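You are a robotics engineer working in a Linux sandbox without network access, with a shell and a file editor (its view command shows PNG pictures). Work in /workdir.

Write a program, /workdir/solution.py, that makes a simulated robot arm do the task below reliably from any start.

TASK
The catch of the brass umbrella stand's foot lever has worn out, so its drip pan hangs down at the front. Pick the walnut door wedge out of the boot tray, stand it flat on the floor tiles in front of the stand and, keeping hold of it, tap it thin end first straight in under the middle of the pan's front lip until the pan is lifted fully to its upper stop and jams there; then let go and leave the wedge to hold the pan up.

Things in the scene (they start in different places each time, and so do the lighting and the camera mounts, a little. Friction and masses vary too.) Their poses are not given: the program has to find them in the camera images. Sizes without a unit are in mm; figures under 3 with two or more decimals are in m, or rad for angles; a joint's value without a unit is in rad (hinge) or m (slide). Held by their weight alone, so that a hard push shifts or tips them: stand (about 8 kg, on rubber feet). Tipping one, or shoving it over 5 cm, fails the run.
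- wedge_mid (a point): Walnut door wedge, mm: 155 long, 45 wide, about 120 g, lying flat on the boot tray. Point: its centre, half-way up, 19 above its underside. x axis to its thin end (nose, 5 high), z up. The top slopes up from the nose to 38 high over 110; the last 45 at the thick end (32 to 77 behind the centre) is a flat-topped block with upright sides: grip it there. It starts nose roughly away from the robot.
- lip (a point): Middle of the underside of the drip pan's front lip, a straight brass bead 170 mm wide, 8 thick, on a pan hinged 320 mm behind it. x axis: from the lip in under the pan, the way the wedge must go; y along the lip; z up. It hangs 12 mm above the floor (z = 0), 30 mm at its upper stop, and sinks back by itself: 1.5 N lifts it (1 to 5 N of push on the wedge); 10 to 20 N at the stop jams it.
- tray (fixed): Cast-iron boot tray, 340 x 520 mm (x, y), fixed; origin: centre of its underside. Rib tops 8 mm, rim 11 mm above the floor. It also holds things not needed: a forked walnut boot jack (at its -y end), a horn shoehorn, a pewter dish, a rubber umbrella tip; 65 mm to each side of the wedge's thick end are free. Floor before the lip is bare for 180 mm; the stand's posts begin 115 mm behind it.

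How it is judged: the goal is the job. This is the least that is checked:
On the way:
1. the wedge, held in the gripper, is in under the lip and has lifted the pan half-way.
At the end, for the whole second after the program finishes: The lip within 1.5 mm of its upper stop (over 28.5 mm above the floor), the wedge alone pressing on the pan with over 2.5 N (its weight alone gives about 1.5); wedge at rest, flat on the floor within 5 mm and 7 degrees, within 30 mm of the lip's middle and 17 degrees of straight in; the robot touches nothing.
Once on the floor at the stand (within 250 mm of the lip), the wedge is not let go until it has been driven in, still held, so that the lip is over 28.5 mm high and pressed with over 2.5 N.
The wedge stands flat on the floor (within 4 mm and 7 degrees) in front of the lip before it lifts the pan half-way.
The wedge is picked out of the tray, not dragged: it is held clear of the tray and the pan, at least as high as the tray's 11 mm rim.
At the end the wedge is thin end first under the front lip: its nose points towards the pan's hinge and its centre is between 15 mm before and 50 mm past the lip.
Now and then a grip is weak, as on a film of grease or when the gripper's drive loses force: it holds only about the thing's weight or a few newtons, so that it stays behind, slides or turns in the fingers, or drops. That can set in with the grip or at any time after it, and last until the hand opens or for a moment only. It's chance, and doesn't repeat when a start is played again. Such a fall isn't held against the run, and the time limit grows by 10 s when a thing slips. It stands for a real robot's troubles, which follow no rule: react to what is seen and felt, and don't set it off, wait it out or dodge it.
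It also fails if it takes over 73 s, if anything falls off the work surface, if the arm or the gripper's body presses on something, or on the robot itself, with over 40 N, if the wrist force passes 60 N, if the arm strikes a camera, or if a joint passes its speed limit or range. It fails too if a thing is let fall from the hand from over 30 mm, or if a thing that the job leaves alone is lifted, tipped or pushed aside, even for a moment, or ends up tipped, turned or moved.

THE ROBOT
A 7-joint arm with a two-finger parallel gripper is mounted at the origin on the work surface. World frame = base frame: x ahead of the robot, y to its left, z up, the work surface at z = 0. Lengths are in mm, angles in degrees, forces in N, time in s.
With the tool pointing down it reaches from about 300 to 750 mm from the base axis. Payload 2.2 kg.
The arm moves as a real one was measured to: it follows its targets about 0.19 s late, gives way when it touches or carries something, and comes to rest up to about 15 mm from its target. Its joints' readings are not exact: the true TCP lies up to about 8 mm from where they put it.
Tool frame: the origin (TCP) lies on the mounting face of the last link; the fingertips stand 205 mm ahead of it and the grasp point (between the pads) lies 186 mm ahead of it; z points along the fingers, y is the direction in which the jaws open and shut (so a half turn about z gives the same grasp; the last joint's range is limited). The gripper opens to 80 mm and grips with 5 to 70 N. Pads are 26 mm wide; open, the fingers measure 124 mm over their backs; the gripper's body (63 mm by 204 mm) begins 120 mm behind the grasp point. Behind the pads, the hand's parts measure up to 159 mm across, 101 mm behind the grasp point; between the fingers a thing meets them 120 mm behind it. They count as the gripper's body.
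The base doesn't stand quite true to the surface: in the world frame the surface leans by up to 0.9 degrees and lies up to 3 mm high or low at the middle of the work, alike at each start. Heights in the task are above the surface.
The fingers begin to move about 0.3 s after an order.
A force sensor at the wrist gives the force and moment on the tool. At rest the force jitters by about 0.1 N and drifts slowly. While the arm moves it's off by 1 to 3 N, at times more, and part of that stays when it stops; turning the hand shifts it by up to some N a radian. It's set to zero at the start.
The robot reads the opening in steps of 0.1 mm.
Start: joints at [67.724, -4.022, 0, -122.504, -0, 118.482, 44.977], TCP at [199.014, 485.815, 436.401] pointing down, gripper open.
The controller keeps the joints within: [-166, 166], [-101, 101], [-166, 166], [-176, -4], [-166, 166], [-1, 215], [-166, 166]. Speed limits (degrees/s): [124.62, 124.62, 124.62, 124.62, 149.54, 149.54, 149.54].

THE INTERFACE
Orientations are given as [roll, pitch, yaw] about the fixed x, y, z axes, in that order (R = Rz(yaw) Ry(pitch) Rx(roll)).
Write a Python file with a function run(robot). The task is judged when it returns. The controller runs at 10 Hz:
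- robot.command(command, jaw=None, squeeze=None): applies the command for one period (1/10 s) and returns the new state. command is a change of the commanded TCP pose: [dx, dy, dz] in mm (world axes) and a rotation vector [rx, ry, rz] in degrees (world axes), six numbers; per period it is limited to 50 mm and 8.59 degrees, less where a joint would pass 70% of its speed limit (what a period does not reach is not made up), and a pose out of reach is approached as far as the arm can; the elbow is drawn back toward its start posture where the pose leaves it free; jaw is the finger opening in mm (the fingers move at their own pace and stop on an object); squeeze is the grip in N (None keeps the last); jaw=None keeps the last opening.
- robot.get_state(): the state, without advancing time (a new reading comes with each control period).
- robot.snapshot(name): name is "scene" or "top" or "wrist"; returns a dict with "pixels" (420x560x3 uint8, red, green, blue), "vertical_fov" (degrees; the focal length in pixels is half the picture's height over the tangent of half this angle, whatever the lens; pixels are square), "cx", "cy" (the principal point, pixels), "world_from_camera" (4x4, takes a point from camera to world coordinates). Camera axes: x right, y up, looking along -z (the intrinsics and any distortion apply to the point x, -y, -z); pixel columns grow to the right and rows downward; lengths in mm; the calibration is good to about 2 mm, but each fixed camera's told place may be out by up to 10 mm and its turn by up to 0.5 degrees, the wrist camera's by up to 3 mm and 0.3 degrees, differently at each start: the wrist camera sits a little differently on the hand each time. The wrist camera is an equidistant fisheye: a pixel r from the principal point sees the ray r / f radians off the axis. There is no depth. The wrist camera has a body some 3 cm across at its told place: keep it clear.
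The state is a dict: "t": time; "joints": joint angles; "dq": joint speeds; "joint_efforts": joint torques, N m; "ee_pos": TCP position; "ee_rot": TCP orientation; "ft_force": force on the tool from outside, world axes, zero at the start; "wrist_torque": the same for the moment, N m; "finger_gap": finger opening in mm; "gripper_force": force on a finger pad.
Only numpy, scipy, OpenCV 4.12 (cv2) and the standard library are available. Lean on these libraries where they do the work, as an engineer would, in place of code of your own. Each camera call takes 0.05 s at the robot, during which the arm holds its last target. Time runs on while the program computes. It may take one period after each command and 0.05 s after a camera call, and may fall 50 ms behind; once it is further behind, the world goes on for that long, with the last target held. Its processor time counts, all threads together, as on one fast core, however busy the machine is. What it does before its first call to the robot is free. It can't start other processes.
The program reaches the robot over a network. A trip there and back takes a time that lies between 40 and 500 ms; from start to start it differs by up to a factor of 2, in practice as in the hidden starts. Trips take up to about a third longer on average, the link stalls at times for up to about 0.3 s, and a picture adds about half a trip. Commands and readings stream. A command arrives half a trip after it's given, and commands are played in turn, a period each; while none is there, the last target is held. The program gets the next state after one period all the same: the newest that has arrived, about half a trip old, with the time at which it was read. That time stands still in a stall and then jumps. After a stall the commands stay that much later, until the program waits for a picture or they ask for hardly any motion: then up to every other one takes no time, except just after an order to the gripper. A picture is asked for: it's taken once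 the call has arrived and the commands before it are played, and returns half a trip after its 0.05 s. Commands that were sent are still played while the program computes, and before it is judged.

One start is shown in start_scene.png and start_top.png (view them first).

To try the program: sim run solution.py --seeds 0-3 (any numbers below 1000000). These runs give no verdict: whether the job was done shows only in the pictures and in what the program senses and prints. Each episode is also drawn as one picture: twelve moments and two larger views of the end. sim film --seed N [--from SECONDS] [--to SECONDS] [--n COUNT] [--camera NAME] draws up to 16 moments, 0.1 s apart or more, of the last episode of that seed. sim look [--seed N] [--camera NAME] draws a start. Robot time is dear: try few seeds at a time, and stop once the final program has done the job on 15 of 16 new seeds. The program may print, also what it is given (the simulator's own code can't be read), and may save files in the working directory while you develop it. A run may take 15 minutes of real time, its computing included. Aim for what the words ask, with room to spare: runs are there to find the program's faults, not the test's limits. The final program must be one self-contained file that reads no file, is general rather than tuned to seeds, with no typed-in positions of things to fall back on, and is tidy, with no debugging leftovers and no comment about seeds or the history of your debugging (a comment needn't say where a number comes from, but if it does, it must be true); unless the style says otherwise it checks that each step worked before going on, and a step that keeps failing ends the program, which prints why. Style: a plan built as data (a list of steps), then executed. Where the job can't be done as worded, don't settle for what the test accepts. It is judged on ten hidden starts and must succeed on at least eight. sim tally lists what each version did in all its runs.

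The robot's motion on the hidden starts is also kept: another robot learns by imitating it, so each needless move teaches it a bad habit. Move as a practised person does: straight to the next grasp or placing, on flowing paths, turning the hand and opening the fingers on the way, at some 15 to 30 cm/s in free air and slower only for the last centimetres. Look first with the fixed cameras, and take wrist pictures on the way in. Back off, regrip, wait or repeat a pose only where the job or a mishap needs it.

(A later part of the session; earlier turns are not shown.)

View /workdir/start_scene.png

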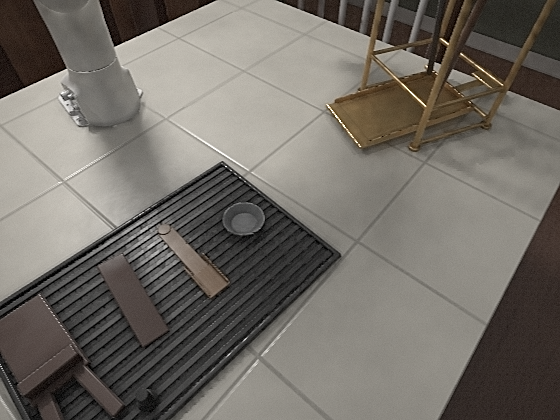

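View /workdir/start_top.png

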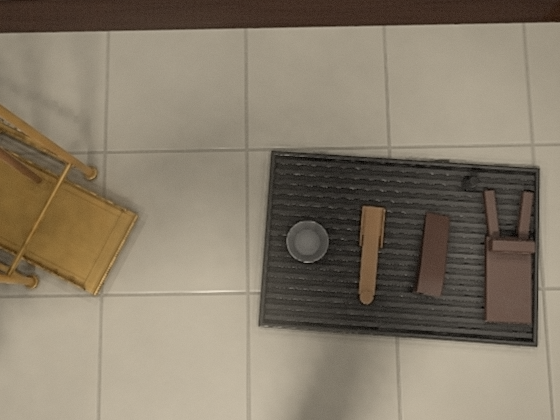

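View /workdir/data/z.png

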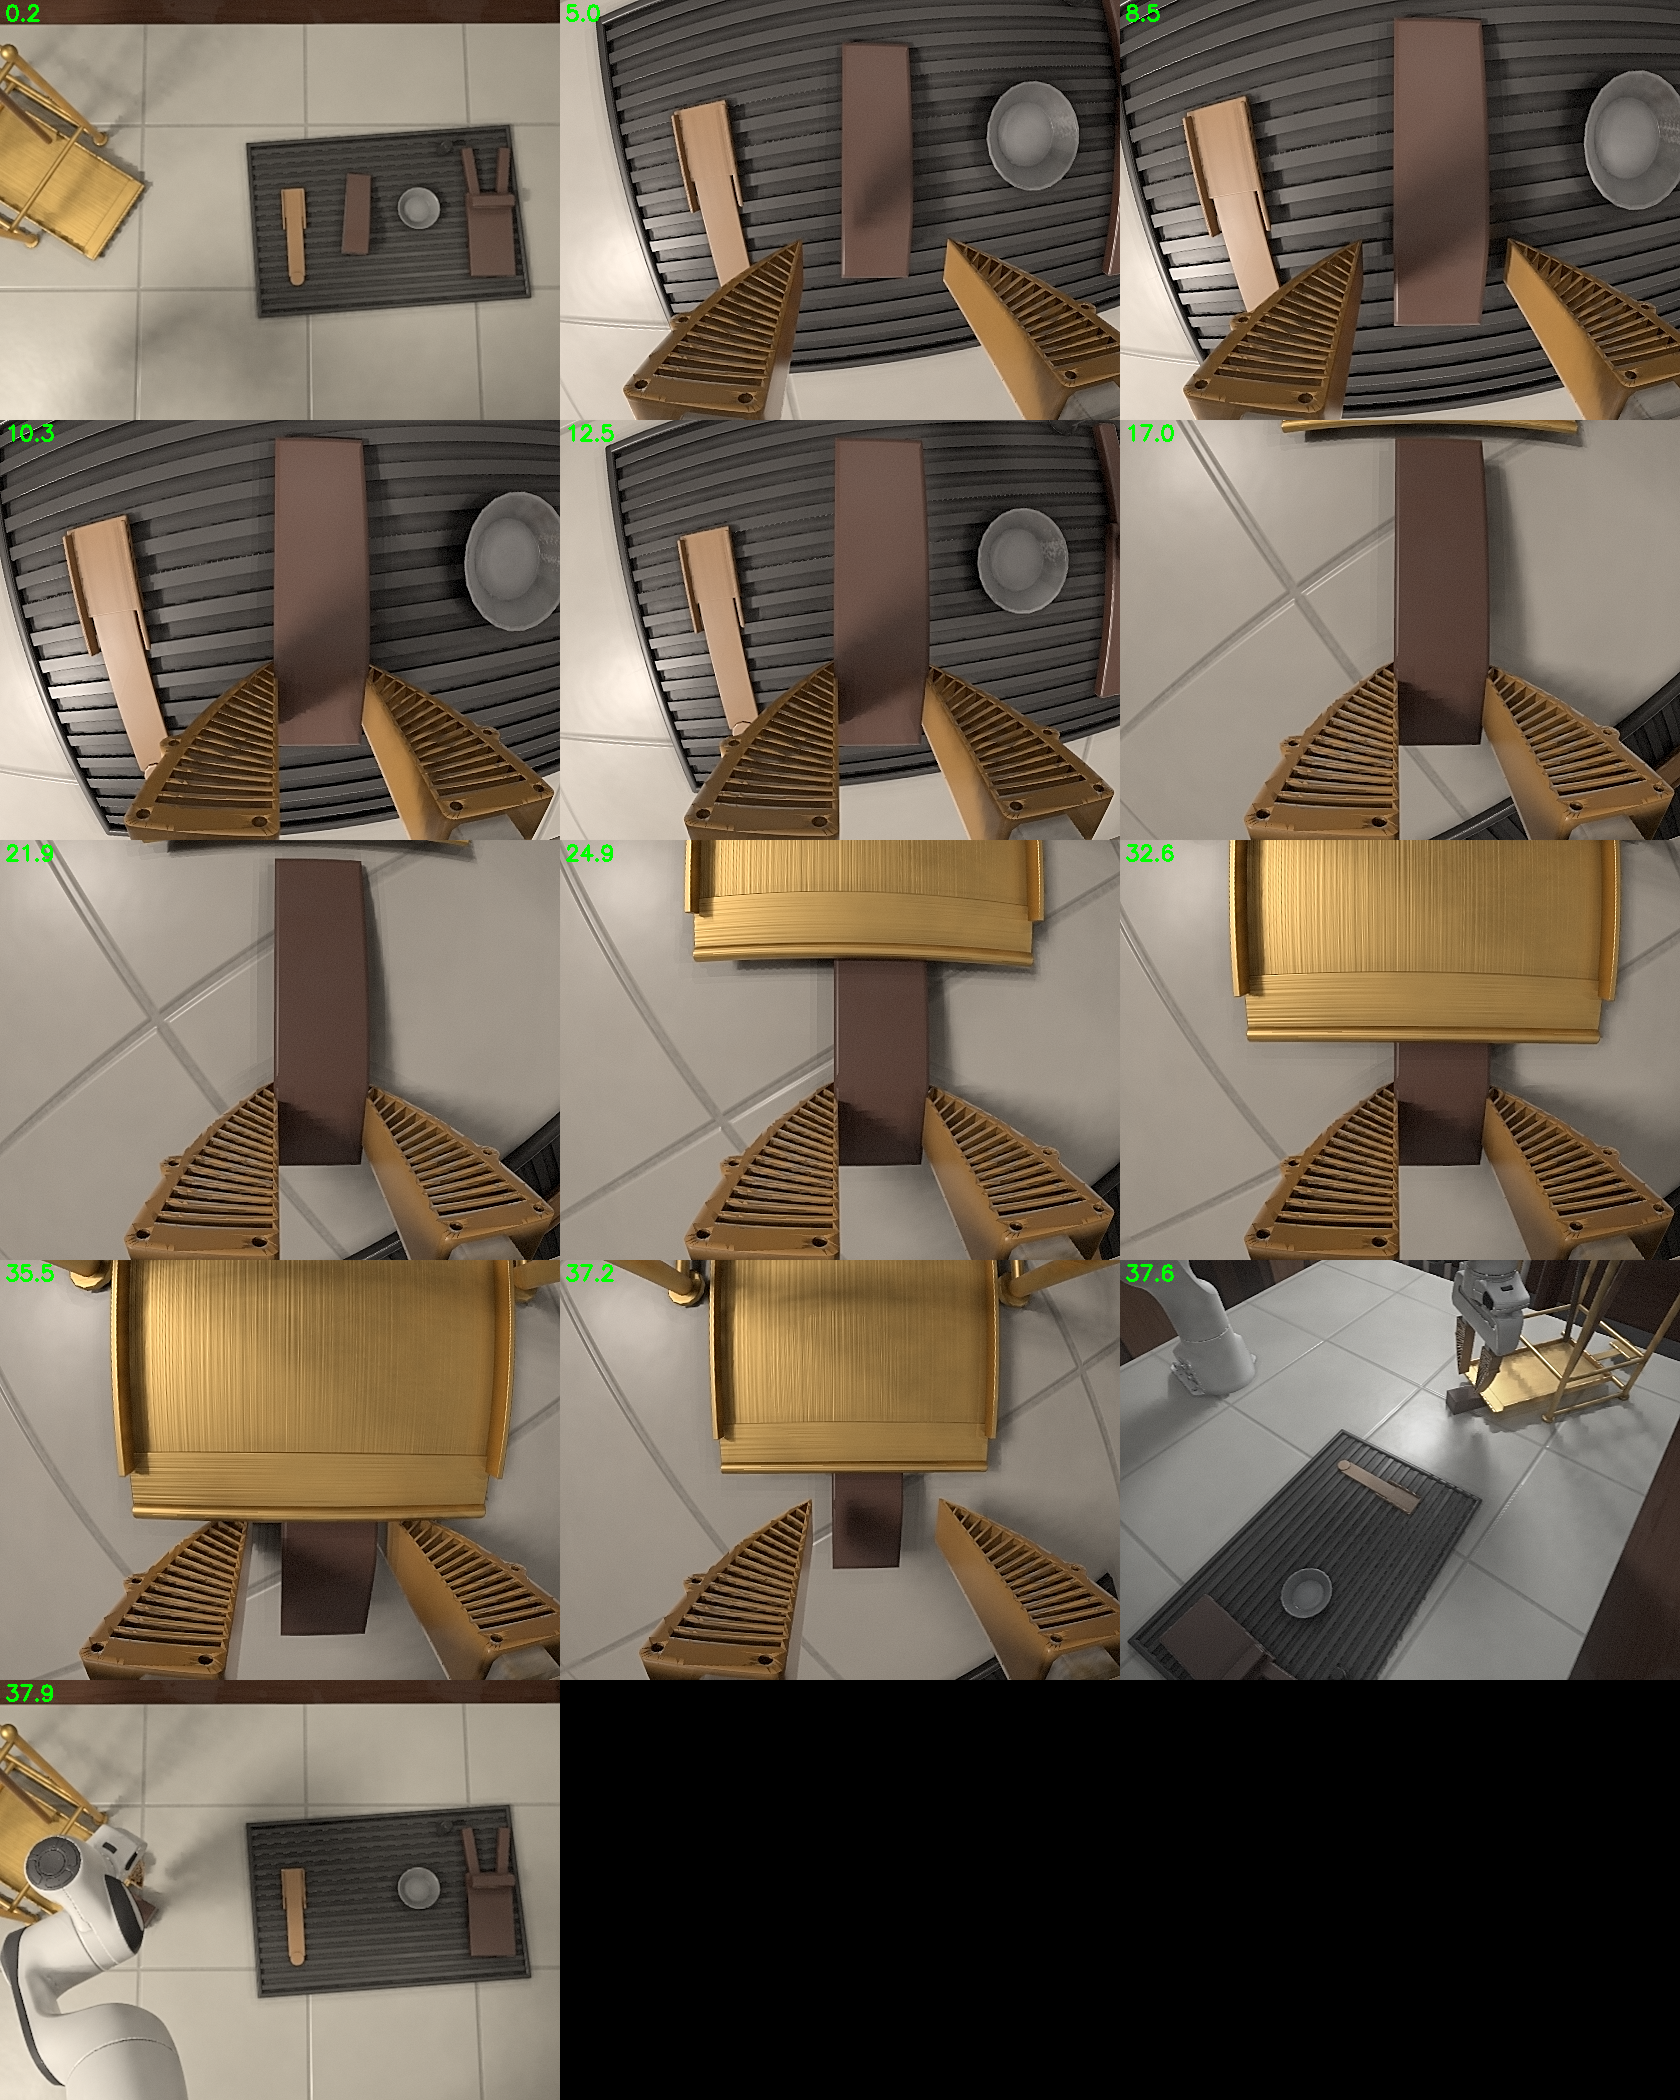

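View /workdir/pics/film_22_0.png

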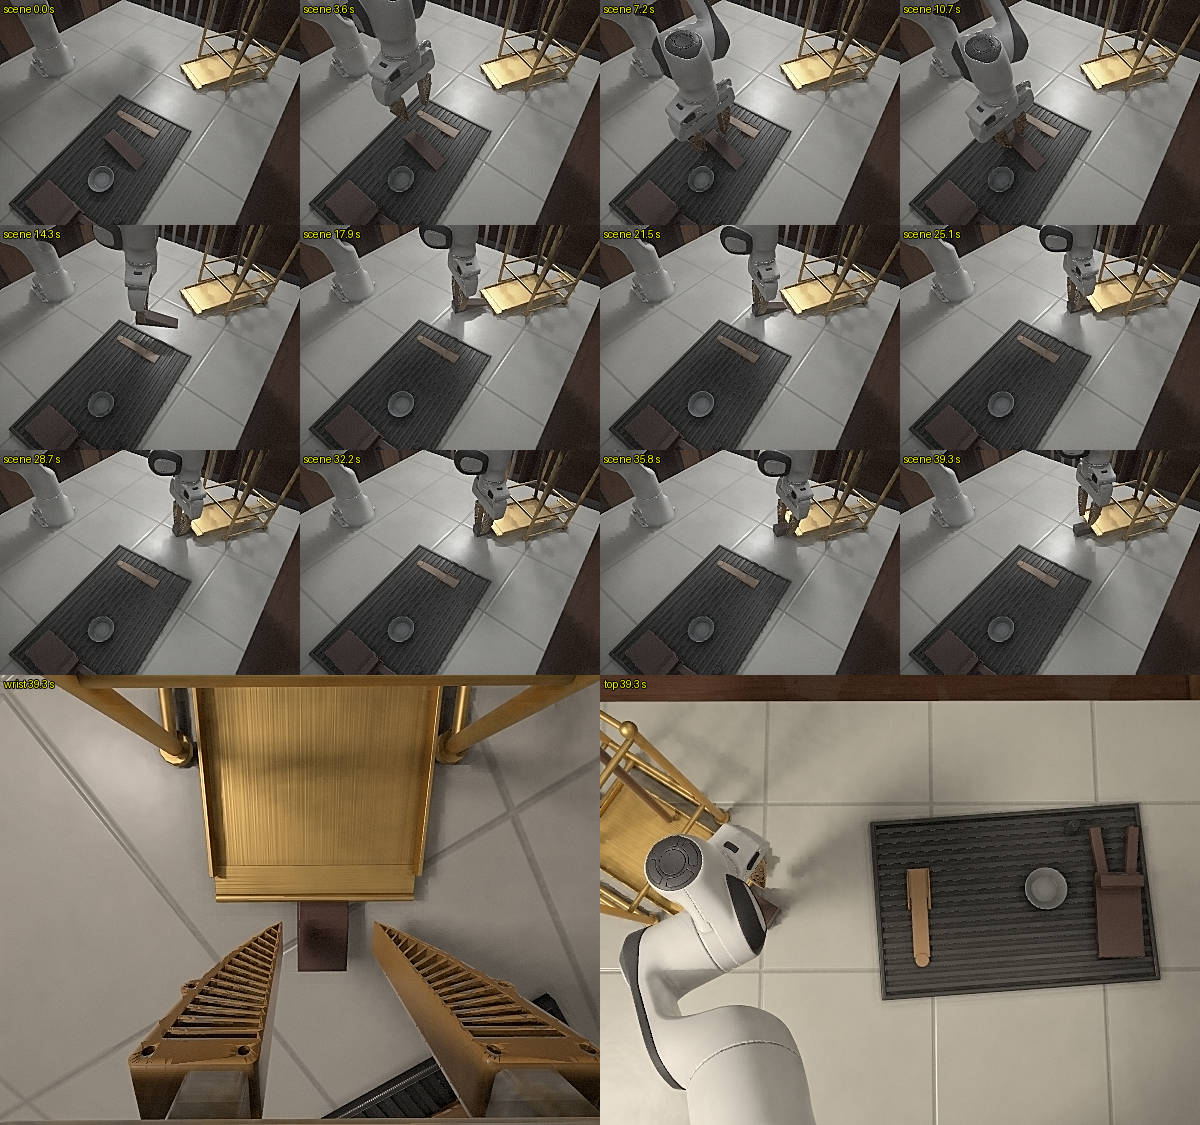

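```bash
cd /workdir; cat > dev/t2.py <<'E'
from p1 import *
import pickle,time
DOWN=turn('x',180)
APR = np.array([(x, y, z) for x, z in BEAD + [(25, 3), (25, 7)] for y in (-85, 85)])
for s in (0,1):
    ev=[e for e in pickle.load(open(f'data/r{s}.pkl','rb')) if e[0]=='s']
    lip=find_lip(View(ev[0][2],False))[0]; print(lip)
    for i,e in enumerate(ev):
        if e[1]!='wrist': continue
        v=View(e[2],True); st=e[3]
        hand=Pose(st['ee_pos'],Rot.from_euler('xyz',st['ee_rot'],degrees=True))*Pose((0,0,186),DOWN)
        if i==3: print('mount',hand.inv()*v.pose)
        if i<2: continue
        wal=np.minimum(v.red,2*v.red-2*v.yellow).clip(0)
        H=Pose((52,0,-9)) if i<9 else hand.inv()*last
        pl=lambda q: hand*Pose(q[:3],Rot.from_euler('yz',q[3:],degrees=True))*H
        t=time.process_time()
        w,sc=fit(v,wal,WEDGE,pl,np.array([15,5,10,10 if i<7 else 1,2]),(20,8,3),lambda p,_:p[:,0]<(100 if i<7 else -15),0.7); last=w
        print(s,i,'inhand',hand.inv()*w,round(sc,2),'z',w.pos[2].round(1),round(time.process_time()-t,3))
        if i in(5,7,8,9,10):
            l,sc=fit(v,v.yellow,APR,shifted(Pose((0,0,5 if i==5 else 20))*lip),np.array([30,30,10,20]),(30,10,3),lambda p,_:p[:,0]<20,2)
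            print('      lip',l,round(sc,2),'wedge in lip',l.inv()*w)
im=ev[8][2]['pixels'][100:340,80:520,::-1]
cv2.imwrite('data/z.png',cv2.resize(im,None,fx=3,fy=3,interpolation=cv2.INTER_CUBIC))
E
python3 dev/t2.py; python3 dev/show.py 1 17 36 5 | cut -c1-140; python3 dev/t2.py >/dev/null
```

View /workdir/data/z.png

```text
   lipcands [np.float64(1.0), np.float64(0.66), np.float64(0.57)][552.  300.2  12. ] [ 0.  0. 57.]
0 2 inhand [52.1  0.2 -9.3] [-0.  -0.3 -0.3] 0.93 z 35.0 0.022
mount [ 79.3  21.4 166.9] [164.6  -0.  -90. ]
0 3 inhand [49.6 -0.3 -9.5] [ 0.  -4.4  0.3] 0.82 z 34.6 0.022
0 4 inhand [49.5 -0.3 -9.8] [-0.  -4.   0.3] 0.79 z 107.9 0.021
0 5 inhand [50.8 -0.  -9.3] [ 0.  -2.  -0.2] 0.84 z 45.8 0.019
      lip [552.  300.2  17. ] [ 0.  0. 57.] 0.0 wedge in lip [-98.8   1.1  28.8] [ 0.8 -1.3 -0.6]
0 6 inhand [50.  -0.3 -9.7] [-0.  -2.6  0.3] 0.82 z 23.4 0.036
0 7 inhand [ 43.8   0.2 -12. ] [-0.  -4.1  1.8] 0.67 z 22.1 0.035
      lip [548.  298.4  22.2] [ 0.   0.  57.9] 0.99 wedge in lip [-33.2  -5.3  -0.1] [-0.9 -4.4  2. ]
0 8 inhand [51.9 -0.5 -8.9] [-0.  -0.3 -1.3] 0.6 z 22.1 0.013
      lip [548.3 297.2  32.1] [ 0.   0.  57.6] 0.97 wedge in lip [  9.1  -6.9 -10. ] [ 0.2  2.5 -1. ]
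0 9 inhand [23.6 -4.7 -3.5] [ 0.5  1.3 -0.7] 0.92 z 19.5 0.012
      lip [547.6 296.7  32.2] [ 0.   0.  57.5] 0.9 wedge in lip [  7.2  -7.5 -12.6] [ 0.2  2.2 -0.2]
0 10 inhand [ 29.4   1.1 -67.1] [1.4 2.4 0. ] 0.96 z 20.5 0.011
      lip [548.4 295.9  32.2] [ 0.   0.  57.5] 0.97 wedge in lip [  7.5  -7.3 -11.7] [ 0.2  2.1 -0.1]
   lipcands [0.0, np.float64(0.98), np.float64(0.73)][484.7 329.2  12. ] [ 0.   0.  74.7]
1 2 inhand [54.6  1.  -9.1] [ 0.   0.9 -1.3] 0.95 z 36.8 0.017
mount [ 79.3  21.4 166.9] [164.6  -0.  -90. ]
1 3 inhand [52.4  1.9 -9.5] [ 0.  -2.8 -0.9] 0.86 z 36.3 0.014
1 4 inhand [52.3  1.8 -9.7] [ 0.  -2.9 -0.8] 0.85 z 110.5 0.014
1 5 inhand [ 53.    1.9 -10. ] [ 0.  -1.8 -1. ] 0.92 z 46.0 0.014
      lip [478.5 320.5  16.8] [ 0.   0.  75.4] 0.81 wedge in lip [-86.4   0.9  29.2] [ 0.9 -1.4 -1.5]
1 6 inhand [ 52.7   2.1 -10.1] [ 0.  -1.7 -0.9] 0.92 z 22.5 0.014
1 7 inhand [ 50.5   2.5 -10.1] [ 0.  -0.2 -0.4] 0.83 z 23.5 0.012
      lip [487.7 319.4  32.4] [ 0.  0. 75.] 0.68 wedge in lip [-22.    4.   -8.9] [-1.1 -0.5  0.3]
1 8 inhand [53.9  2.1 -9.4] [ 0.  -0.3 -1. ] 0.81 z 21.4 0.012
      lip [493.5 317.2  31.5] [ 0.   0.  74.8] 0.96 wedge in lip [  8.    8.1 -10.2] [ 0.1  1.8 -0.6]
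1 9 inhand [26.4 -4.7 -4.2] [ 0.1  1.2 -1. ] 0.94 z 18.6 0.012
      lip [493.  316.5  31.9] [ 0.   0.  74.6] 0.96 wedge in lip [  6.1   7.5 -13.3] [0.1 2.1 0.2]
1 10 inhand [ 34.6   4.8 -67. ] [ 1.2  2.2 -0.1] 0.98 z 20.5 0.01
      lip [494.2 315.5  32. ] [ 0.   0.  74.7] 0.98 wedge in lip [  7.3   8.1 -11.5] [ 0.1  2.2 -0.3]
17.11 g 444.9  185.1   55.8 e   2.5   -0.3   -4.8 re  -0.7   -0.5   -0.2 p  0.5 F   0.1    0.1   -0.7 My  0.01 43.1 50 
17.57 g 445.1  185.0   51.0 e   2.5   -0.0   -5.0 re  -0.6   -0.6   -0.2 p  0.6 F   0.1    0.0   -0.9 My  0.02 43.1 50 
18.11 g 445.4  184.8   45.7 e   2.7    0.3   -4.7 re  -0.6   -0.6   -0.2 p  0.6 F   0.3   -0.2   -0.8 My  0.03 43.1 50 
18.60 g 445.5  184.6   40.8 e   2.8    0.5   -4.8 re  -0.5   -0.7   -0.3 p  0.7 F   0.1    0.1   -0.8 My  0.02 43.1 50 
19.11 g 445.6  184.4   35.7 e   3.0    0.6   -4.7 re  -0.5   -0.8   -0.3 p  0.8 F  -0.1   -0.0   -0.9 My  0.03 43.1 50 
19.61 g 445.8  184.4   33.3 e   2.9    0.8   -7.3 re  -0.4   -0.8   -0.3 p  0.8 F  -0.6    0.8    4.4 My  0.25 43.1 50 
20.10 g 446.8  184.6   33.4 e   2.5    1.6  -12.4 re  -0.2   -0.8   -0.4 p  0.8 F  -0.6    1.1    5.2 My  0.27 43.1 50 
20.61 g 447.2  184.7   33.3 e   2.3    2.0  -12.3 re  -0.1   -0.8   -0.4 p  0.8 F  -1.0    1.6    7.9 My  0.35 43.1 50 
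  pic wrist 21.2
21.40 g 447.6  184.8   33.3 e   8.1    2.4  -12.3 re   0.0   -0.8   -0.4 p  0.8 F  -0.7    1.2    7.1 My  0.29 43.1 50 
21.89 g 448.7  190.6   33.4 e  17.2    1.7  -12.4 re   0.2   -0.6   -0.9 p  0.6 F  -2.0    0.4    6.9 My  0.60 43.1 50 
22.39 g 453.3  204.8   33.5 e  17.3    2.3  -12.5 re   0.6   -0.3   -1.1 p  0.3 F  -1.6    0.2    7.1 My  0.69 43.1 50 
22.91 g 458.4  218.2   33.5 e  18.1    3.7  -12.5 re   0.9    0.0   -1.0 p -0.0 F  -2.8    0.1    8.0 My  1.14 43.0 50 
23.41 g 463.3  233.1   33.5 e  17.4    4.5  -12.5 re   1.2    0.3   -1.0 p -0.3 F  -3.0    0.3    8.1 My  1.17 43.0 50 
  pic wrist 23.9833
24.18 g 468.7  252.6   33.4 e   8.2    4.7  -12.4 re   1.1    0.3   -1.0 p -0.3 F  -2.8    0.6    8.5 My  1.14 43.0 50 
24.68 g 469.7  255.4   33.4 e  10.2    4.9  -12.4 re   1.2    0.3   -1.0 p -0.3 F  -2.8    0.3    7.8 My  1.13 43.0 50 
25.18 g 471.3  260.0   33.3 e  10.3    5.1  -12.3 re   1.2    0.2   -1.1 p -0.2 F  -2.7    0.2    7.9 My  1.11 43.0 50 
25.69 g 472.7  264.9   33.3 e  10.3    5.3  -12.3 re   1.2    0.2   -1.1 p -0.2 F  -2.7    0.1    7.7 My  1.11 43.0 50 
26.18 g 473.8  268.8   33.3 e  11.2    5.3  -12.3 re   1.2    0.1   -1.1 p -0.2 F  -3.5    0.2    7.9 My  1.27 43.0 50 
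26.68 g 474.2  269.9   33.2 e  15.0    5.3  -12.2 re   1.0   -0.1   -1.0 p  0.1 F  -5.1    0.1    8.6 My  1.68 43.0 50 
27.18 g 474.6  270.9   33.1 e  18.9    5.4  -12.1 re   0.8   -0.4   -0.8 p  0.4 F  -6.5   -0.0    8.1 My  1.99 43.0 50 
27.68 g 475.0  272.1   33.0 e  22.7    5.5  -12.0 re   0.7   -0.7   -0.7 p  0.7 F  -7.9   -0.0    8.6 My  2.35 43.0 50 
28.19 g 475.4  273.1   32.8 e  26.6    5.6  -11.8 re   0.5   -1.0   -0.7 p  1.0 F  -9.4   -0.1    9.8 My  2.82 42.9 50 
28.68 g 475.7  273.7   32.8 e  30.9    5.7  -11.8 re   0.3   -1.3   -0.6 p  1.3 F -11.3    0.0    9.9 My  3.30 42.9 50 
29.19 g 476.0  274.3   32.7 e  35.3    5.7  -11.7 re   0.1   -1.6   -0.6 p  1.6 F -13.3    0.1   10.3 My  3.84 42.9 50 
29.68 g 476.1  274.5   32.7 e  39.1    5.8  -11.7 re  -0.0   -1.9   -0.6 p  1.9 F -15.6    0.4   10.7 My  4.44 42.9 50 
30.18 g 476.2  274.7   32.7 e  38.9    5.8  -11.7 re  -0.1   -2.1   -0.6 p  2.1 F -16.4    0.8   11.0 My  4.67 43.0 50 
  pic wrist 30.725
31.02 g 476.2  274.7   32.7 e  33.6    5.9  -11.7 re  -0.1   -2.1   -0.6 p  2.1 F -16.4    1.0   11.0 My  4.61 43.0 50 
31.52 g 476.2  274.6   32.7 e  30.9    6.0  -11.7 re  -0.1   -2.1   -0.6 p  2.1 F -14.9    2.1   11.0 My  4.21 43.0 50 
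32.02 g 476.2  274.6   32.7 e  30.9    6.0  -11.7 re  -0.1   -2.1   -0.6 p  2.1 F -14.9    2.2   10.9 My  4.20 43.0 50 
32.52 g 476.2  274.6   32.7 e  30.9    6.0  -11.7 re  -0.1   -2.1   -0.6 p  2.1 F -11.9    0.7    7.8 My  3.43 43.9 16 
33.01 g 475.8  299.6   22.8 e   6.9   -0.9   -1.8 re  -0.0   -1.0   -1.1 p  1.0 F   0.3    0.2    0.2 My -0.04 70.0 0 
  pic wrist 33.5
33.81 g 476.4  300.1   23.3 e   2.1   -0.3   12.1 re   0.0   -0.9   -1.1 p  0.9 F  -0.0   -0.1   -0.0 My -0.02 70.0 0 
34.30 g 484.3  301.2   41.0 e -14.9    7.2   43.3 re   0.9   -0.1   -0.7 p  0.1 F  -0.1    0.2   -0.4 My -0.01 70.0 0 
34.79 g 484.7  292.0   86.7 e  -8.2    9.8    4.3 re   1.2    0.1    0.1 p -0.1 F  -0.1   -0.1    0.6 My  0.04 70.0 0 
  pic wrist 35.075
  pic scene 35.3417
  pic top 35.5917
```

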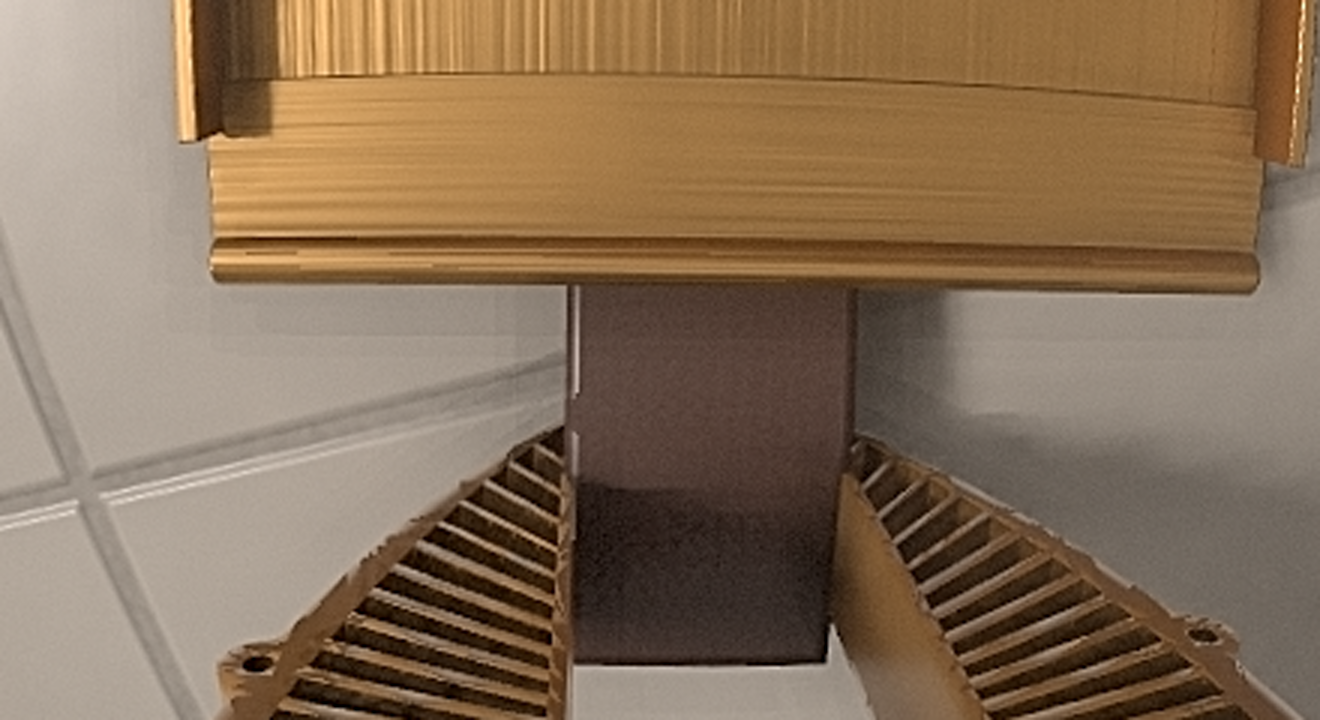

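```bash
cd /workdir; cat > solution.py <<'E'
"""Prop up the umbrella stand's drip pan with the door wedge from the boot tray.

The job is the list PLAN at the end of this file. Each step checks its own result; a step that fails
raises a Mishap, and REMEDIES says which steps to go on with. Units: mm, degrees, N, s.

The "hand" frame has its origin between the pads, x towards the wrist camera and z back along the
fingers, so it is parallel to the frame of a wedge that is held properly.
"""
from collections import Counter

import cv2
import numpy as np
from scipy.integrate import cumulative_trapezoid
from scipy.interpolate import BPoly
from scipy.optimize import least_squares
from scipy.spatial.transform import Rotation, Slerp

cv2.setNumThreads(1)


# ------------------------------------------------------------------------------------------ geometry

class Pose:
    """A rigid transform."""

    def __init__(self, pos=(0, 0, 0), rot=None):
        self.pos = np.array(pos, float)
        self.rot = Rotation.identity() if rot is None else rot

    def __mul__(self, other):
        return Pose(self.apply(other.pos), self.rot * other.rot)

    def inv(self):
        return Pose(-self.rot.inv().apply(self.pos), self.rot.inv())

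    def apply(self, points):
        return self.rot.apply(np.array(points, float)) + self.pos

    def axis(self, i):
        return self.rot.as_matrix()[:, i]

    def raised(self, height):
        return Pose(self.pos + (0, 0, height), self.rot)

    @property
    def yaw(self):
        return heading(self.axis(0))

    @property
    def tilt(self):
        return np.degrees(np.arccos(np.clip(self.axis(2)[2], -1, 1)))


def turn(axes, angles):
    return Rotation.from_euler(axes, angles, degrees=True)


def heading(vector):
    return np.degrees(np.arctan2(vector[1], vector[0]))


def wrap(angle, span=360):
    return (angle + span / 2) % span - span / 2


def mean_pose(poses):
    return Pose(np.mean([p.pos for p in poses], axis=0), Rotation.concatenate([p.rot for p in poses]).mean())


def prism(profile, width):
    """Corners of a convex solid with the given (x, z) profile."""
    return np.array([(x, y, z) for x, z in profile for y in (-width / 2, width / 2)])


HALF_LENGTH, WIDTH, HALF_HEIGHT = 77.5, 45, 19
WEDGE = prism([(-77.5, -19), (77.5, -19), (77.5, -14), (-32.5, 19), (-77.5, 19)], WIDTH)
BEAD = [(4 * np.cos(a), 4 + 4 * np.sin(a)) for a in np.radians(np.arange(90, 271, 45))]
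PAN = prism(BEAD + [(100, 6), (100, 18)], 170)       # front of the pan with its side walls, in the lip's frame
APRON = prism(BEAD + [(25, 3), (25, 7)], 170)        # the flat strip ahead of the walls
POSTS = [(123, -115, 0), (123, 115, 0)]              # the stand's front posts, in the lip's frame
RIB_HEIGHT, LIP_LOW, LIP_HIGH = 8, 12, 30

# Depths: how far the wedge's centre is past the lip.
START_DEPTH = -95                                    # nose just clear of the bead
STOP_DEPTH = 5                                       # the slope holds the lip at its upper stop
STAND_ZONE = 250                                     # no letting go this near the lip until the pan is up

HAND = Pose((0, 0, 186), turn("x", 180))             # the hand in the tool's frame
GRIP = Pose((-52, 0, 9))                             # the hand in the wedge's frame: fingertips clear of the floor
HOVER, POST_CLEARANCE = 70, 185
OPEN, AJAR = 80, 64
FIRM, LIGHT = 60, 6
JAM_PUSH = 14
PERIOD = 0.1
MAX_FAILURES = 3


class Mishap(Exception):
    """A step did not work; remedy is a key of REMEDIES, or None if nothing can be done."""

    def __init__(self, remedy, why):
        super().__init__(why)
        self.remedy = remedy


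# -------------------------------------------------------------------------------------------- vision

class View:
    """One picture: its camera model and its white-balanced colour maps."""

    def __init__(self, robot, camera):
        shot = robot.snapshot(camera)
        self.fisheye = camera == "wrist"
        matrix = np.array(shot["world_from_camera"], float)
        self.pose = Pose(matrix[:3, 3], Rotation.from_matrix(matrix[:3, :3] * [1, -1, -1]))
        self.from_world = self.pose.inv()
        rgb = cv2.GaussianBlur(shot["pixels"].astype(np.float32), (0, 0), 1.0)
        self.size = np.array(rgb.shape[1::-1])
        self.centre = np.array([shot["cx"], shot["cy"]])
        self.focal = self.size[1] / 2 / np.tan(np.radians(shot["vertical_fov"]) / 2)

        sample = rgb[::8, ::8].reshape(-1, 3)
        grey = sample[(np.ptp(sample, axis=1) < 0.25 * sample.max(1)) & (sample.max(1) > 30)]
        cast = np.median(grey / grey.mean(1, keepdims=True), axis=0)
        r, g, b = (channel / gain for channel, gain in zip(cv2.split(rgb), cast))
        self.light = r + g + b + 20
        self.walnut = np.minimum(r - g, 2 * (r - 2 * g + b)).clip(0)
        self.brass = g - b

    def project(self, points):
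        p = self.from_world.apply(points)
        off_axis = np.hypot(p[:, 0], p[:, 1]) + 1e-9
        radius = np.arctan2(off_axis, p[:, 2]) if self.fisheye else off_axis / p[:, 2]
        return self.centre + self.focal * p[:, :2] * (radius / off_axis)[:, None]

    def shows(self, pixels):
        return np.all((pixels > 3) & (pixels < self.size - 4), axis=1)

    def blobs(self, mask, thinnest, least_area, z):
        """Outlines of the mask's patches, as world (x, y) on the level plane at height z."""
        kernel = cv2.getStructuringElement(cv2.MORPH_ELLIPSE, (thinnest, thinnest))
        mask = cv2.morphologyEx(mask.astype(np.uint8), cv2.MORPH_OPEN, kernel)
        for contour in cv2.findContours(mask, cv2.RETR_EXTERNAL, cv2.CHAIN_APPROX_NONE)[0]:
            if cv2.contourArea(contour) > least_area:
                d = (contour[:, 0] - self.centre) / self.focal
                if self.fisheye:
                    angle = np.linalg.norm(d, axis=1, keepdims=True) + 1e-9
                    d *= np.tan(angle) / angle
                rays = self.pose.rot.apply(np.c_[d, np.ones(len(d))])
                points = self.pose.pos + rays * (z - self.pose.pos[2]) / rays[:, 2:]
                yield points[:, :2].astype(np.float32)


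def read(image, pixels):
    """The image's values at a 2-D grid of pixel positions."""
    return cv2.remap(image, pixels.astype(np.float32), None, cv2.INTER_LINEAR, borderMode=cv2.BORDER_REPLICATE)


def silhouette(view, solid, pose):
    """Points along a convex solid's outline: in its own frame, as pixels, and their outward normals."""
    corners = view.project(pose.apply(solid))
    hull = cv2.convexHull(corners.astype(np.float32), returnPoints=False)[:, 0]
    points, along = [], []
    for i, j in zip(hull, np.roll(hull, -1)):
        count = min(int(np.linalg.norm(corners[j] - corners[i]) / 3), 100)
        edge = solid[j] - solid[i]
        points.append(solid[i] + np.outer((np.arange(count) + 0.5) / max(count, 1), edge))
        along.append(np.tile(0.01 * edge, (count, 1)))
    points = np.vstack(points)
    pixels = view.project(pose.apply(points))
    tangents = view.project(pose.apply(points + np.vstack(along))) - pixels
    return points, pixels, tangents[:, ::-1] * (1, -1) / np.linalg.norm(tangents, axis=1, keepdims=True)


def fit(view, image, solid, guess, spread, visible=None):
    """Move a solid until its outline lies where the colour map falls off.

    spread: how far the guess may be out along and about its own axes. visible: which of the solid's
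    points can be seen. Returns the pose and the share of the outline that was found.
    """
    def place(q):
        return guess * Pose(q[:3] * spread[:3], Rotation.from_rotvec(q[3:] * spread[3:], degrees=True))

    def miss(q):
        return np.sum((view.project(place(q).apply(points)) - edges) * normals, axis=1)

    q = np.zeros(6)
    for reach in (28, 10, 3) if view.fisheye else (9, 3):
        points, pixels, normals = silhouette(view, solid, place(q))
        keep = view.shows(pixels) & (visible(points) if visible else True)
        if keep.sum() < 15:
            return guess, 0.0
        points, pixels, normals = points[keep], pixels[keep], normals[keep]
        steps = np.arange(-reach - 1, reach + 1.1, 0.5)
        profiles = read(image, pixels[:, None] + normals[:, None] * steps[:, None])
        falls = profiles[:, :-4] - profiles[:, 4:]
        found = falls.max(1) > 1.4
        edges = pixels + normals * steps[falls.argmax(1) + 2, None]
        q = least_squares(lambda v: np.r_[miss(v)[found], v], q, loss="soft_l1", f_scale=0.7, max_nfev=7).x
    return place(q), np.mean(found & (abs(miss(q)) < 2))


def best(fits, least):
    """The best-fitting pose, or None if none scores at least this much."""
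    pose, score = max(fits, key=lambda f: f[1], default=(None, 0))
    return pose if score >= least else None


def wedge_patches(view, yaw):
    """Level poses of the wedge-sized walnut patches, each with its x axis within 90 degrees of yaw."""
    z = RIB_HEIGHT + HALF_HEIGHT
    for outline in view.blobs(view.walnut > 5 + 0.005 * view.light, 3, 400, z):
        (x, y), (a, b), angle = cv2.minAreaRect(outline)
        if 120 < max(a, b) < 205 and 28 < min(a, b) < 95:
            yield Pose((x, y, z), turn("z", yaw + wrap(angle + 90 * (b > a) - yaw, 180)))


def find_wedge(view, yaw, least):
    return best([fit(view, view.walnut, WEDGE, patch, (20, 20, 0, 0, 0, 15))
                 for patch in wedge_patches(view, yaw)], least)


def fit_lip(view, guess):
    if view.fisheye:
        return fit(view, view.brass, APRON, guess, (15, 15, 2, 0, 0, 5), lambda p: p[:, 0] < 18)
    return fit(view, view.brass, PAN, guess, (20, 20, 0, 0, 0, 15), lambda p: p[:, 0] < 70)


def find_lip(view):
    """The lip is the brass edge of the right length with bare floor before it and round both its ends."""
    brass = view.brass > 0.06 * view.light
    around = [(x, y, 0) for x in (-25, 10, 40) for y in (-115, 115)] + [(-25, 0, 0), (-80, 0, 0)]
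    fits = []
    for outline in view.blobs(brass, 9, 1500, LIP_LOW + 4):
        corners = cv2.approxPolyDP(outline, 9, True)[:, 0]
        inward = 90 * np.sign(cv2.contourArea(outline, oriented=True))
        for a, b in zip(corners, np.roll(corners, -1, axis=0)):
            if 125 < np.linalg.norm(b - a) < 205:
                lip, score = fit_lip(view, Pose((*(a + b) / 2, LIP_LOW), turn("z", heading(b - a) + inward)))
                pixels = view.project(lip.apply(around))
                if view.shows(pixels).all() and not read(brass.astype(np.uint8), pixels[None]).any():
                    fits.append((lip, score))
    return best(fits, 0.7)


# -------------------------------------------------------------------------------------------- motion

class Arm:
    """Streams hand poses to the robot and keeps track of the commanded one."""

    ACCELERATION, TURN_RATE = 500, 55

    def __init__(self, robot):
        self.robot = robot
        self.state = robot.get_state()
        self.target = self.hand

    @property
    def hand(self):
        return Pose(self.state["ee_pos"], turn("xyz", self.state["ee_rot"])) * HAND

    @property
    def force(self):
        return np.array(self.state["ft_force"])

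    @property
    def gap(self):
        return self.state["finger_gap"]

    def send(self, pose=None, jaw=None, squeeze=None):
        """One control period; without a pose the target is held."""
        pose = pose or self.target
        old, new = self.target * HAND.inv(), pose * HAND.inv()
        change = np.r_[new.pos - old.pos, (new.rot * old.rot.inv()).as_rotvec(degrees=True)]
        self.state = self.robot.command(change, jaw=jaw, squeeze=squeeze)
        self.target = pose

    def wait_for(self, condition, seconds):
        for _ in range(round(seconds / PERIOD)):
            if condition():
                return True
            self.send()
        return condition()

    def settle(self, speed=10):
        """Hold the target until the hand has all but stopped."""
        for _ in range(15):
            time, pos = self.state["t"], self.hand.pos
            self.send()
            if np.linalg.norm(self.hand.pos - pos) < speed * (self.state["t"] - time):
                return

    def glide(self, goal, via=(), speed=270, enter=15, leave=15, watch=None):
        """Follow a Bezier curve with the control points via, easing from and to the speeds enter and leave.

        watch is called every period and ends the move early by returning true.
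        """
        start = self.target
        path = BPoly(np.array([start.pos, *via, goal.pos])[:, None], [0, 1])(np.linspace(0, 1, 200))
        way = np.r_[0, np.cumsum(np.linalg.norm(np.diff(path, axis=0), axis=1) + 1e-6)]
        ramps = np.minimum(enter ** 2 + 2 * self.ACCELERATION * way,
                           leave ** 2 + 2 * self.ACCELERATION * (way[-1] - way))
        times = cumulative_trapezoid(1 / np.minimum(speed, np.sqrt(ramps)), way, initial=0)
        angle = np.degrees((goal.rot * start.rot.inv()).magnitude())
        count = int(np.ceil(max(times[-1], angle / self.TURN_RATE) / PERIOD))
        rotation = Slerp([0, 1], Rotation.concatenate([start.rot, goal.rot]))
        for time in np.linspace(0, times[-1], count + 1)[1:]:
            self.send(Pose([np.interp(time, times, c) for c in path.T],
                           rotation(np.interp(time, times, way / way[-1]))))
            if watch and watch():
                return

    def relax(self):
        """Take the load off the springy arm, so that it stays put when the fingers open."""
        self.glide(self.hand, speed=80)

    def open(self, jaw):
        self.send(jaw=jaw)
        if not self.wait_for(lambda: self.gap > WIDTH + 8, 2.5):
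            raise Mishap(None, "the fingers do not open")


# --------------------------------------------------------------------------------- what the job knows

class Job:
    def __init__(self, robot):
        self.robot = robot
        self.arm = Arm(robot)
        self.wedge = None       # where the wedge was last seen
        self.lip = None         # where the lip is when it hangs down
        self.held = None        # the wedge in the hand's frame
        self.mount = None       # the hand in the wrist camera's frame
        self.tare = None        # wrist force with the wedge held in the air
        self.paired = False     # wedge and lip come from the same cameras, and so share their error
        self.tumbled = False    # the wedge may lie any way up

    def look(self, camera):
        view = View(self.robot, camera)
        self.arm.state = self.robot.get_state()
        return view

    def at_depth(self, depth, side=0):
        """The wedge standing on the floor, pointing straight in."""
        return self.lip * Pose((depth, side, HALF_HEIGHT - LIP_LOW))

    def depth(self, wedge):
        return (self.lip.inv() * wedge).pos[0]

    def check_grip(self):
        if self.arm.gap < WIDTH - 9:
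            raise Mishap("dropped", "the wedge is no longer between the fingers")

    def see_hold(self, view):
        """Find the wedge between the fingers; returns whether it still sits as it did."""
        hand = view.pose * self.mount
        expected = hand * self.held

        def beside_pads(points):
            return (points[:, 0] > -22) | (abs(points[:, 1]) < 19)

        fits = []
        for droop in (0, 15, 30, 50):
            guess = hand * Pose(rot=turn("y", droop)) * self.held
            fits.append(fit(view, view.walnut, WEDGE, guess, (10, 3, 10, 0, 10, 2), beside_pads))
            if fits[-1][1] > 0.9:
                break
        self.wedge = best(fits, 0.5)
        if self.wedge is None:
            self.wedge = expected
            return False
        self.held = hand.inv() * self.wedge
        ends = [(HALF_LENGTH, 0, -14), (-HALF_LENGTH, 0, HALF_HEIGHT)]
        rows = (view.project(self.wedge.apply(ends)) - view.project(expected.apply(ends)))[:, 1]
        return abs(rows).max() < 8

    def see_depth(self, view, guesses):
        """Find the lip and the part of the wedge before it; returns the wedge's depth."""
        rise = LIP_HIGH - LIP_LOW
        lip = best([fit_lip(view, self.lip.raised(h)) for h in (rise, rise / 3)], 0.6)
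        if lip is None:
            raise Mishap("unseen", "the lip is not to be seen")
        self.lip = Pose((*lip.pos[:2], self.lip.pos[2]), lip.rot)
        pads = (view.pose * self.mount).inv()
        closed = self.arm.gap < WIDTH + 5
        fits = []
        for guess in guesses:
            def uncovered(points):
                at_pads = (abs(pads.apply(guess.apply(points))[:, 0] + 4) < 22) & (abs(points[:, 1]) > 19)
                return (points[:, 0] < -self.depth(guess) - 9) & ~(at_pads & closed)
            fits.append(fit(view, view.walnut, WEDGE, guess, (15, 5, 0.3, 0, 0, 2), uncovered))
            if fits[-1][1] > 0.9:
                break
        wedge = best(fits, 0.5)
        if wedge is None:
            raise Mishap("unseen", "the wedge is not to be seen at the lip")
        self.wedge = wedge
        return self.depth(wedge)


# --------------------------------------------------------------------------------------------- steps

def survey(job):
    """Find the wedge and the lip with the fixed cameras."""
    views = [job.look("top"), job.look("scene")]
    wedges = [find_wedge(view, 0, 0.6) for view in views]
    lip = find_lip(views[0]) or find_lip(views[1])
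    if lip is None or not any(wedges):
        raise Mishap("again", f"the {'wedge' if lip else 'lip'} is not to be seen")
    lips = [best([fit_lip(view, lip)], 0.6) for view in views]
    pairs = [pair for pair in zip(wedges, lips) if all(pair)]
    job.paired = bool(pairs)
    job.wedge, job.lip = map(mean_pose, zip(*pairs)) if pairs else (wedges[0] or wedges[1], lip)


def reach(job):
    """Swing to above the wedge's thick end, giving the stand's posts room."""
    start, goal = job.arm.target.pos, (job.wedge * GRIP).raised(HOVER)
    line = (goal.pos - start) * (1, 1, 0)
    via = []
    for post in job.lip.apply(POSTS):
        share = (post - start) @ line / (line @ line + 1e-6)
        away = (start + share * line - post) * (1, 1, 0)
        lack = POST_CLEARANCE - np.linalg.norm(away)
        if 0 < share < 1 and lack > 0:
            via.append(start + share * line + 2.5 * lack * away / np.linalg.norm(away))
    via.append(goal.raised(min(60, np.linalg.norm(line) / 4)).pos)
    job.arm.glide(goal, via, leave=60)


def sight_wedge(job):
    """Find the wedge precisely with the wrist camera."""
    view = job.look("wrist")
    spread = (20, 20, 8, 0, 0, 10)
    fits = [fit(view, view.walnut, WEDGE, job.wedge, spread)]
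    if fits[0][1] < 0.9:
        fits += [fit(view, view.walnut, WEDGE, patch, spread) for patch in wedge_patches(view, job.wedge.yaw)]
    wedge = best(fits, 0.6)
    if wedge is None:
        raise Mishap("dropped", "the wedge does not lie flat below the hand")
    if job.paired:
        job.lip = Pose((wedge.pos - job.wedge.pos) * (1, 1, 0.5)) * job.lip
    job.wedge, job.paired = wedge, False


def straddle(job):
    """Bring the open fingers to either side of the thick end."""
    arm, goal = job.arm, job.wedge * GRIP
    free = arm.force

    def blocked():
        if np.linalg.norm(arm.force - free) > 10:
            raise Mishap("missed", "the fingers met something on their way to the wedge")

    arm.glide(goal, [goal.raised((arm.target.pos[2] - goal.pos[2]) / 2).pos], speed=130, enter=50, watch=blocked)
    for _ in range(3):
        arm.settle(25)
        blocked()
        error = goal.pos - arm.hand.pos
        if np.all(abs(goal.rot.inv().apply(error)) < (6, 8, 4.5)):
            return
        arm.glide(Pose(error) * arm.target)
    raise Mishap("missed", "the hand does not come to the wedge")


def grip(job):
    """Close the fingers; while they are under way, note how the wedge sits between them."""
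    arm = job.arm
    arm.send(jaw=0, squeeze=FIRM)
    view = job.look("wrist")
    job.mount = job.mount or view.pose.inv() * arm.hand
    if job.depth(job.wedge) < START_DEPTH + 10:
        job.wedge = best([fit(view, view.walnut, WEDGE, job.wedge, (6, 6, 4, 0, 0, 4))], 0.6) or job.wedge
    arm.wait_for(lambda: arm.state["gripper_force"] > FIRM / 2 or arm.gap < WIDTH + 1, 2.5)
    arm.send()
    if abs(arm.gap - WIDTH) > 5:
        raise Mishap("missed", f"the fingers closed to {arm.gap:.0f} mm, not on the wedge")
    job.held = arm.hand.inv() * job.wedge


def lift(job):
    """Lift the wedge clear and see that it came along level."""
    job.arm.glide(job.arm.target.raised(HOVER), speed=200, leave=100, watch=job.check_grip)
    steady = job.see_hold(job.look("wrist"))
    job.check_grip()
    if not steady:
        raise Mishap("slipped at the pick", "the wedge moved in the fingers")


def carry(job):
    """Carry the wedge to above its place, nose a little up so that the wrist camera sees the lip."""
    arm = job.arm
    goal = job.at_depth(START_DEPTH).raised(HOVER) * GRIP * Pose(rot=turn("y", -4))
    arm.glide(goal, [arm.target.raised(15).pos, goal.raised(25).pos], enter=60, leave=60, watch=job.check_grip)
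    view = job.look("wrist")
    job.lip = best([fit_lip(view, job.lip)], 0.7) or job.lip
    steady = job.see_hold(view)
    job.check_grip()
    if not steady:
        raise Mishap("slipped at the stand", "the wedge moved in the fingers")


def set_down(job):
    """Stand the wedge on the floor before the lip, feeling for the floor over the last centimetre."""
    arm = job.arm
    goal = job.at_depth(START_DEPTH) * Pose(-job.held.pos * (1, 0, 1))
    forces = []

    def in_the_air():
        job.check_grip()
        forces.append(arm.force)

    arm.glide(goal.raised(3), speed=130, enter=50, leave=20, watch=in_the_air)
    job.tare = np.median(forces, axis=0)
    while not (arm.force[2] - job.tare[2] > 2 and arm.hand.pos[2] < goal.pos[2] + 12):
        job.check_grip()
        if arm.target.pos[2] < goal.pos[2] - 30:
            raise Mishap("slipped at the stand", "the floor was not felt")
        arm.send(arm.target.raised(-1.5))


def drive_in(job):
    """Slide the wedge in along the floor and push until it jams.

    The arm is a spring, so the push is set by how far the target leads the hand. That lead is kept
    short while the wedge runs and is let grow slowly once it has reached the stop.
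    """
    arm, ahead = job.arm, job.lip.axis(0)
    line = job.at_depth(0) * Pose(-job.held.pos * (1, 0, 1))
    floor = line.pos[2] = arm.hand.pos[2]
    aim, lead, push, firm = (arm.target.pos - line.pos) @ ahead, 28, 0, 0
    for period in range(100):
        job.check_grip()
        depth = (arm.hand.pos - line.pos) @ ahead
        felt = (job.tare - arm.force) @ ahead
        firm = firm + 1 if felt > JAM_PUSH - 1 else 0
        if firm >= 2 or depth > STOP_DEPTH + 12 or arm.hand.pos[2] < floor - 5:
            return
        if depth > STOP_DEPTH - 4 or felt > 8:
            lead = min(lead + np.clip(0.5 * (JAM_PUSH - felt), 0, 1.5), 48)
        aim += np.clip(min(depth, STOP_DEPTH + 4) + lead - aim, 0, min(2 + 2 * period, 7))
        push += 0.5 * (felt - push)
        # Lean on the floor a little, and turn the nose up by as much as the push turns it down.
        arm.send(line * Pose((aim, 0, -8), turn("y", -0.18 * np.clip(push - 3, 0, 15))))
    raise Mishap(None, "the wedge neither goes in nor jams")


def check_jam(job):
    """Still pushing, see that the wedge is deep enough to hold the lip at its stop."""
    arm = job.arm
    view = job.look("wrist")
    expected = view.pose * job.mount * Pose(job.held.pos)
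    level = Pose(expected.pos, turn("z", expected.yaw))
    depth = job.see_depth(view, [level * Pose((-slid, 0, 0)) for slid in (0, 15, 30, 45, 60)])
    push = (job.tare - arm.force) @ job.lip.axis(0)
    slid = job.depth(expected) - depth
    report = f"depth {depth:.1f} mm, push {push:.1f} N, slid {slid:.1f} mm in the fingers"
    if depth < STOP_DEPTH - 2:
        raise Mishap("short of the stop", report)
    if push < 10:
        raise Mishap("slipped at the stop", report)
    print("jammed:", report)


def let_go(job):
    job.arm.relax()
    job.arm.open(AJAR)


def withdraw(job):
    """Take the hand up and away, and see that the wedge stays."""
    arm = job.arm
    arm.glide(arm.target * Pose((-20, 0, HOVER)), [arm.target.apply((-5, 0, HOVER / 2))], speed=200)
    depth = job.see_depth(job.look("wrist"), [job.wedge * Pose((-back, 0, 0)) for back in (0, 20, 40)])
    if depth < STOP_DEPTH - 3.5:
        raise Mishap("came loose", f"the wedge came back to a depth of {depth:.1f} mm")
    print(f"done: the wedge holds the pan up, its centre {depth:.1f} mm past the lip")


PLAN = [survey, reach, sight_wedge, straddle, grip, lift, carry, set_down, drive_in, check_jam, let_go, withdraw]
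REMEDIES = {"again": PLAN}


def run(robot):
    job, steps, failures = Job(robot), list(PLAN), Counter()
    while steps:
        step = steps.pop(0)
        try:
            step(job)
        except Mishap as mishap:
            failures[step] += 1
            print(f"{step.__name__} failed: {mishap}")
            if mishap.remedy not in REMEDIES or failures[step] >= MAX_FAILURES:
                print("giving up")
                return
            steps = list(REMEDIES[mishap.remedy])
E
cat >> dev/log.py <<'E'
Pose.__repr__=lambda s: f"{s.pos.round(1)} {s.rot.as_euler('xyz',degrees=True).round(1)}"
np.set_printoptions(suppress=True)
_fit=fit
def fit(view,image,solid,*a,**k):
    r=_fit(view,image,solid,*a,**k)
    if VERB and view.fisheye: print('   fit','W' if solid is WEDGE else 'L',r[0],round(r[1],2))
    return r
VERB=1
E
cat > dev/t3.py <<'E'
import sys; sys.path.insert(0,'/workdir')
from solution import *
import pickle,time
Pose.__repr__=lambda s: f"{s.pos.round(1)} {s.yaw:.1f}"
class R:
    def __init__(s,d): s.d=d
    def get_state(s): return s.d['state']
    def snapshot(s,n): return s.d[n]
for s in range(16):
    r=R(pickle.load(open(f'data/s{s}.pkl','rb'))); j=Job(r); t=time.process_time(); survey(j); t=time.process_time()-t
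    vs=[View(r,c) for c in ('top','scene')]
    print(s,j.wedge,j.lip,j.paired,round(t,2),[[float(round(fit(v,v.walnut,WEDGE,p,(20,20,0,0,0,15))[1],2)) for p in wedge_patches(v,0)] for v in vs],[float(round(fit_lip(v,j.lip)[1],2)) for v in vs],[bool(find_lip(v)) for v in vs])
E
python3 dev/t3.py
```

```text
0 [ 558.5 -153.6   27. ] -6.3 [542.9 306.   12. ] 57.3 True 0.08 [[1.0], [0.18, 0.85, 0.55]] [1.0, 0.89] [True, False]
1 [ 562.5 -303.4   27. ] -0.5 [489. 321.  12.] 74.8 True 0.06 [[0.98], [0.29, 1.0]] [1.0, 0.97] [True, True]
2 [564.5 -42.4  27. ] -3.4 [516.1 302.7  12. ] 59.6 True 0.06 [[0.95], [0.41, 0.53]] [1.0, 0.97] [True, True]
3 [ 491.9 -294.2   27. ] 6.8 [489.4 291.6  12. ] 74.2 True 0.06 [[0.98], [0.99]] [1.0, 1.0] [True, True]
4 [554.9 -49.6  27. ] -10.3 [567.  312.4  12. ] 59.6 True 0.15 [[0.97], [0.56, 0.87]] [1.0, 1.0] [True, True]
5 [ 488.4 -293.8   27. ] 1.8 [558.8 323.9  12. ] 65.4 True 0.07 [[1.0], [0.98, 0.57]] [0.96, 0.86] [True, True]
6 [502.1 -53.5  27. ] 10.0 [563.9 316.3  12. ] 74.6 True 0.08 [[1.0, 0.56], [0.24, 0.54, 0.7]] [1.0, 1.0] [True, False]
7 [470.3 908.1  27. ] -85.6 [539.6 335.4  12. ] 63.1 True 0.05 [[], [0.69, 0.76]] [0.96, 0.94] [True, True]
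8 [ 545.7 -298.3   27. ] -4.3 [519.7 324.9  12. ] 79.5 True 0.05 [[1.0], [1.0]] [0.98, 0.86] [True, True]
9 [ 495.2 -176.6   27. ] -11.5 [541.1 316.   12. ] 62.8 True 0.07 [[1.0, 0.56], [0.64, 1.0, 0.59]] [0.91, 0.86] [True, False]
10 [ 521.  -299.8   27. ] 18.0 [576.3 300.7  12. ] 61.4 True 0.07 [[1.0, 0.68], [0.25, 0.78, 0.56]] [1.0, 0.97] [True, False]
11 [540.6 -40.2  27. ] 2.2 [483.1 305.2  12. ] 58.4 True 0.08 [[1.0], [1.0]] [1.0, 0.97] [True, True]
12 [ 513.6 -178.2   27. ] -8.2 [509.4 330.1  12. ] 62.3 True 0.07 [[1.0, 0.56], [0.7, 1.0]] [1.0, 0.97] [True, True]
13 [ 497.1 -271.4   27. ] -11.1 [569.6 332.4  12. ] 65.1 True 0.06 [[1.0], [1.0, 0.62]] [0.98, 0.94] [True, True]
14 [511.9 -58.7  27. ] 10.0 [572.  331.9  12. ] 67.4 True 0.12 [[0.95, 0.53], [0.19, 0.63, 1.0, 0.37]] [1.0, 1.0] [True, True]
15 [ 539.1 -180.4   27. ] 8.9 [549.2 327.4  12. ] 58.2 True 0.06 [[0.45, 1.0], [0.2, 1.0]] [1.0, 1.0] [True, True]
```

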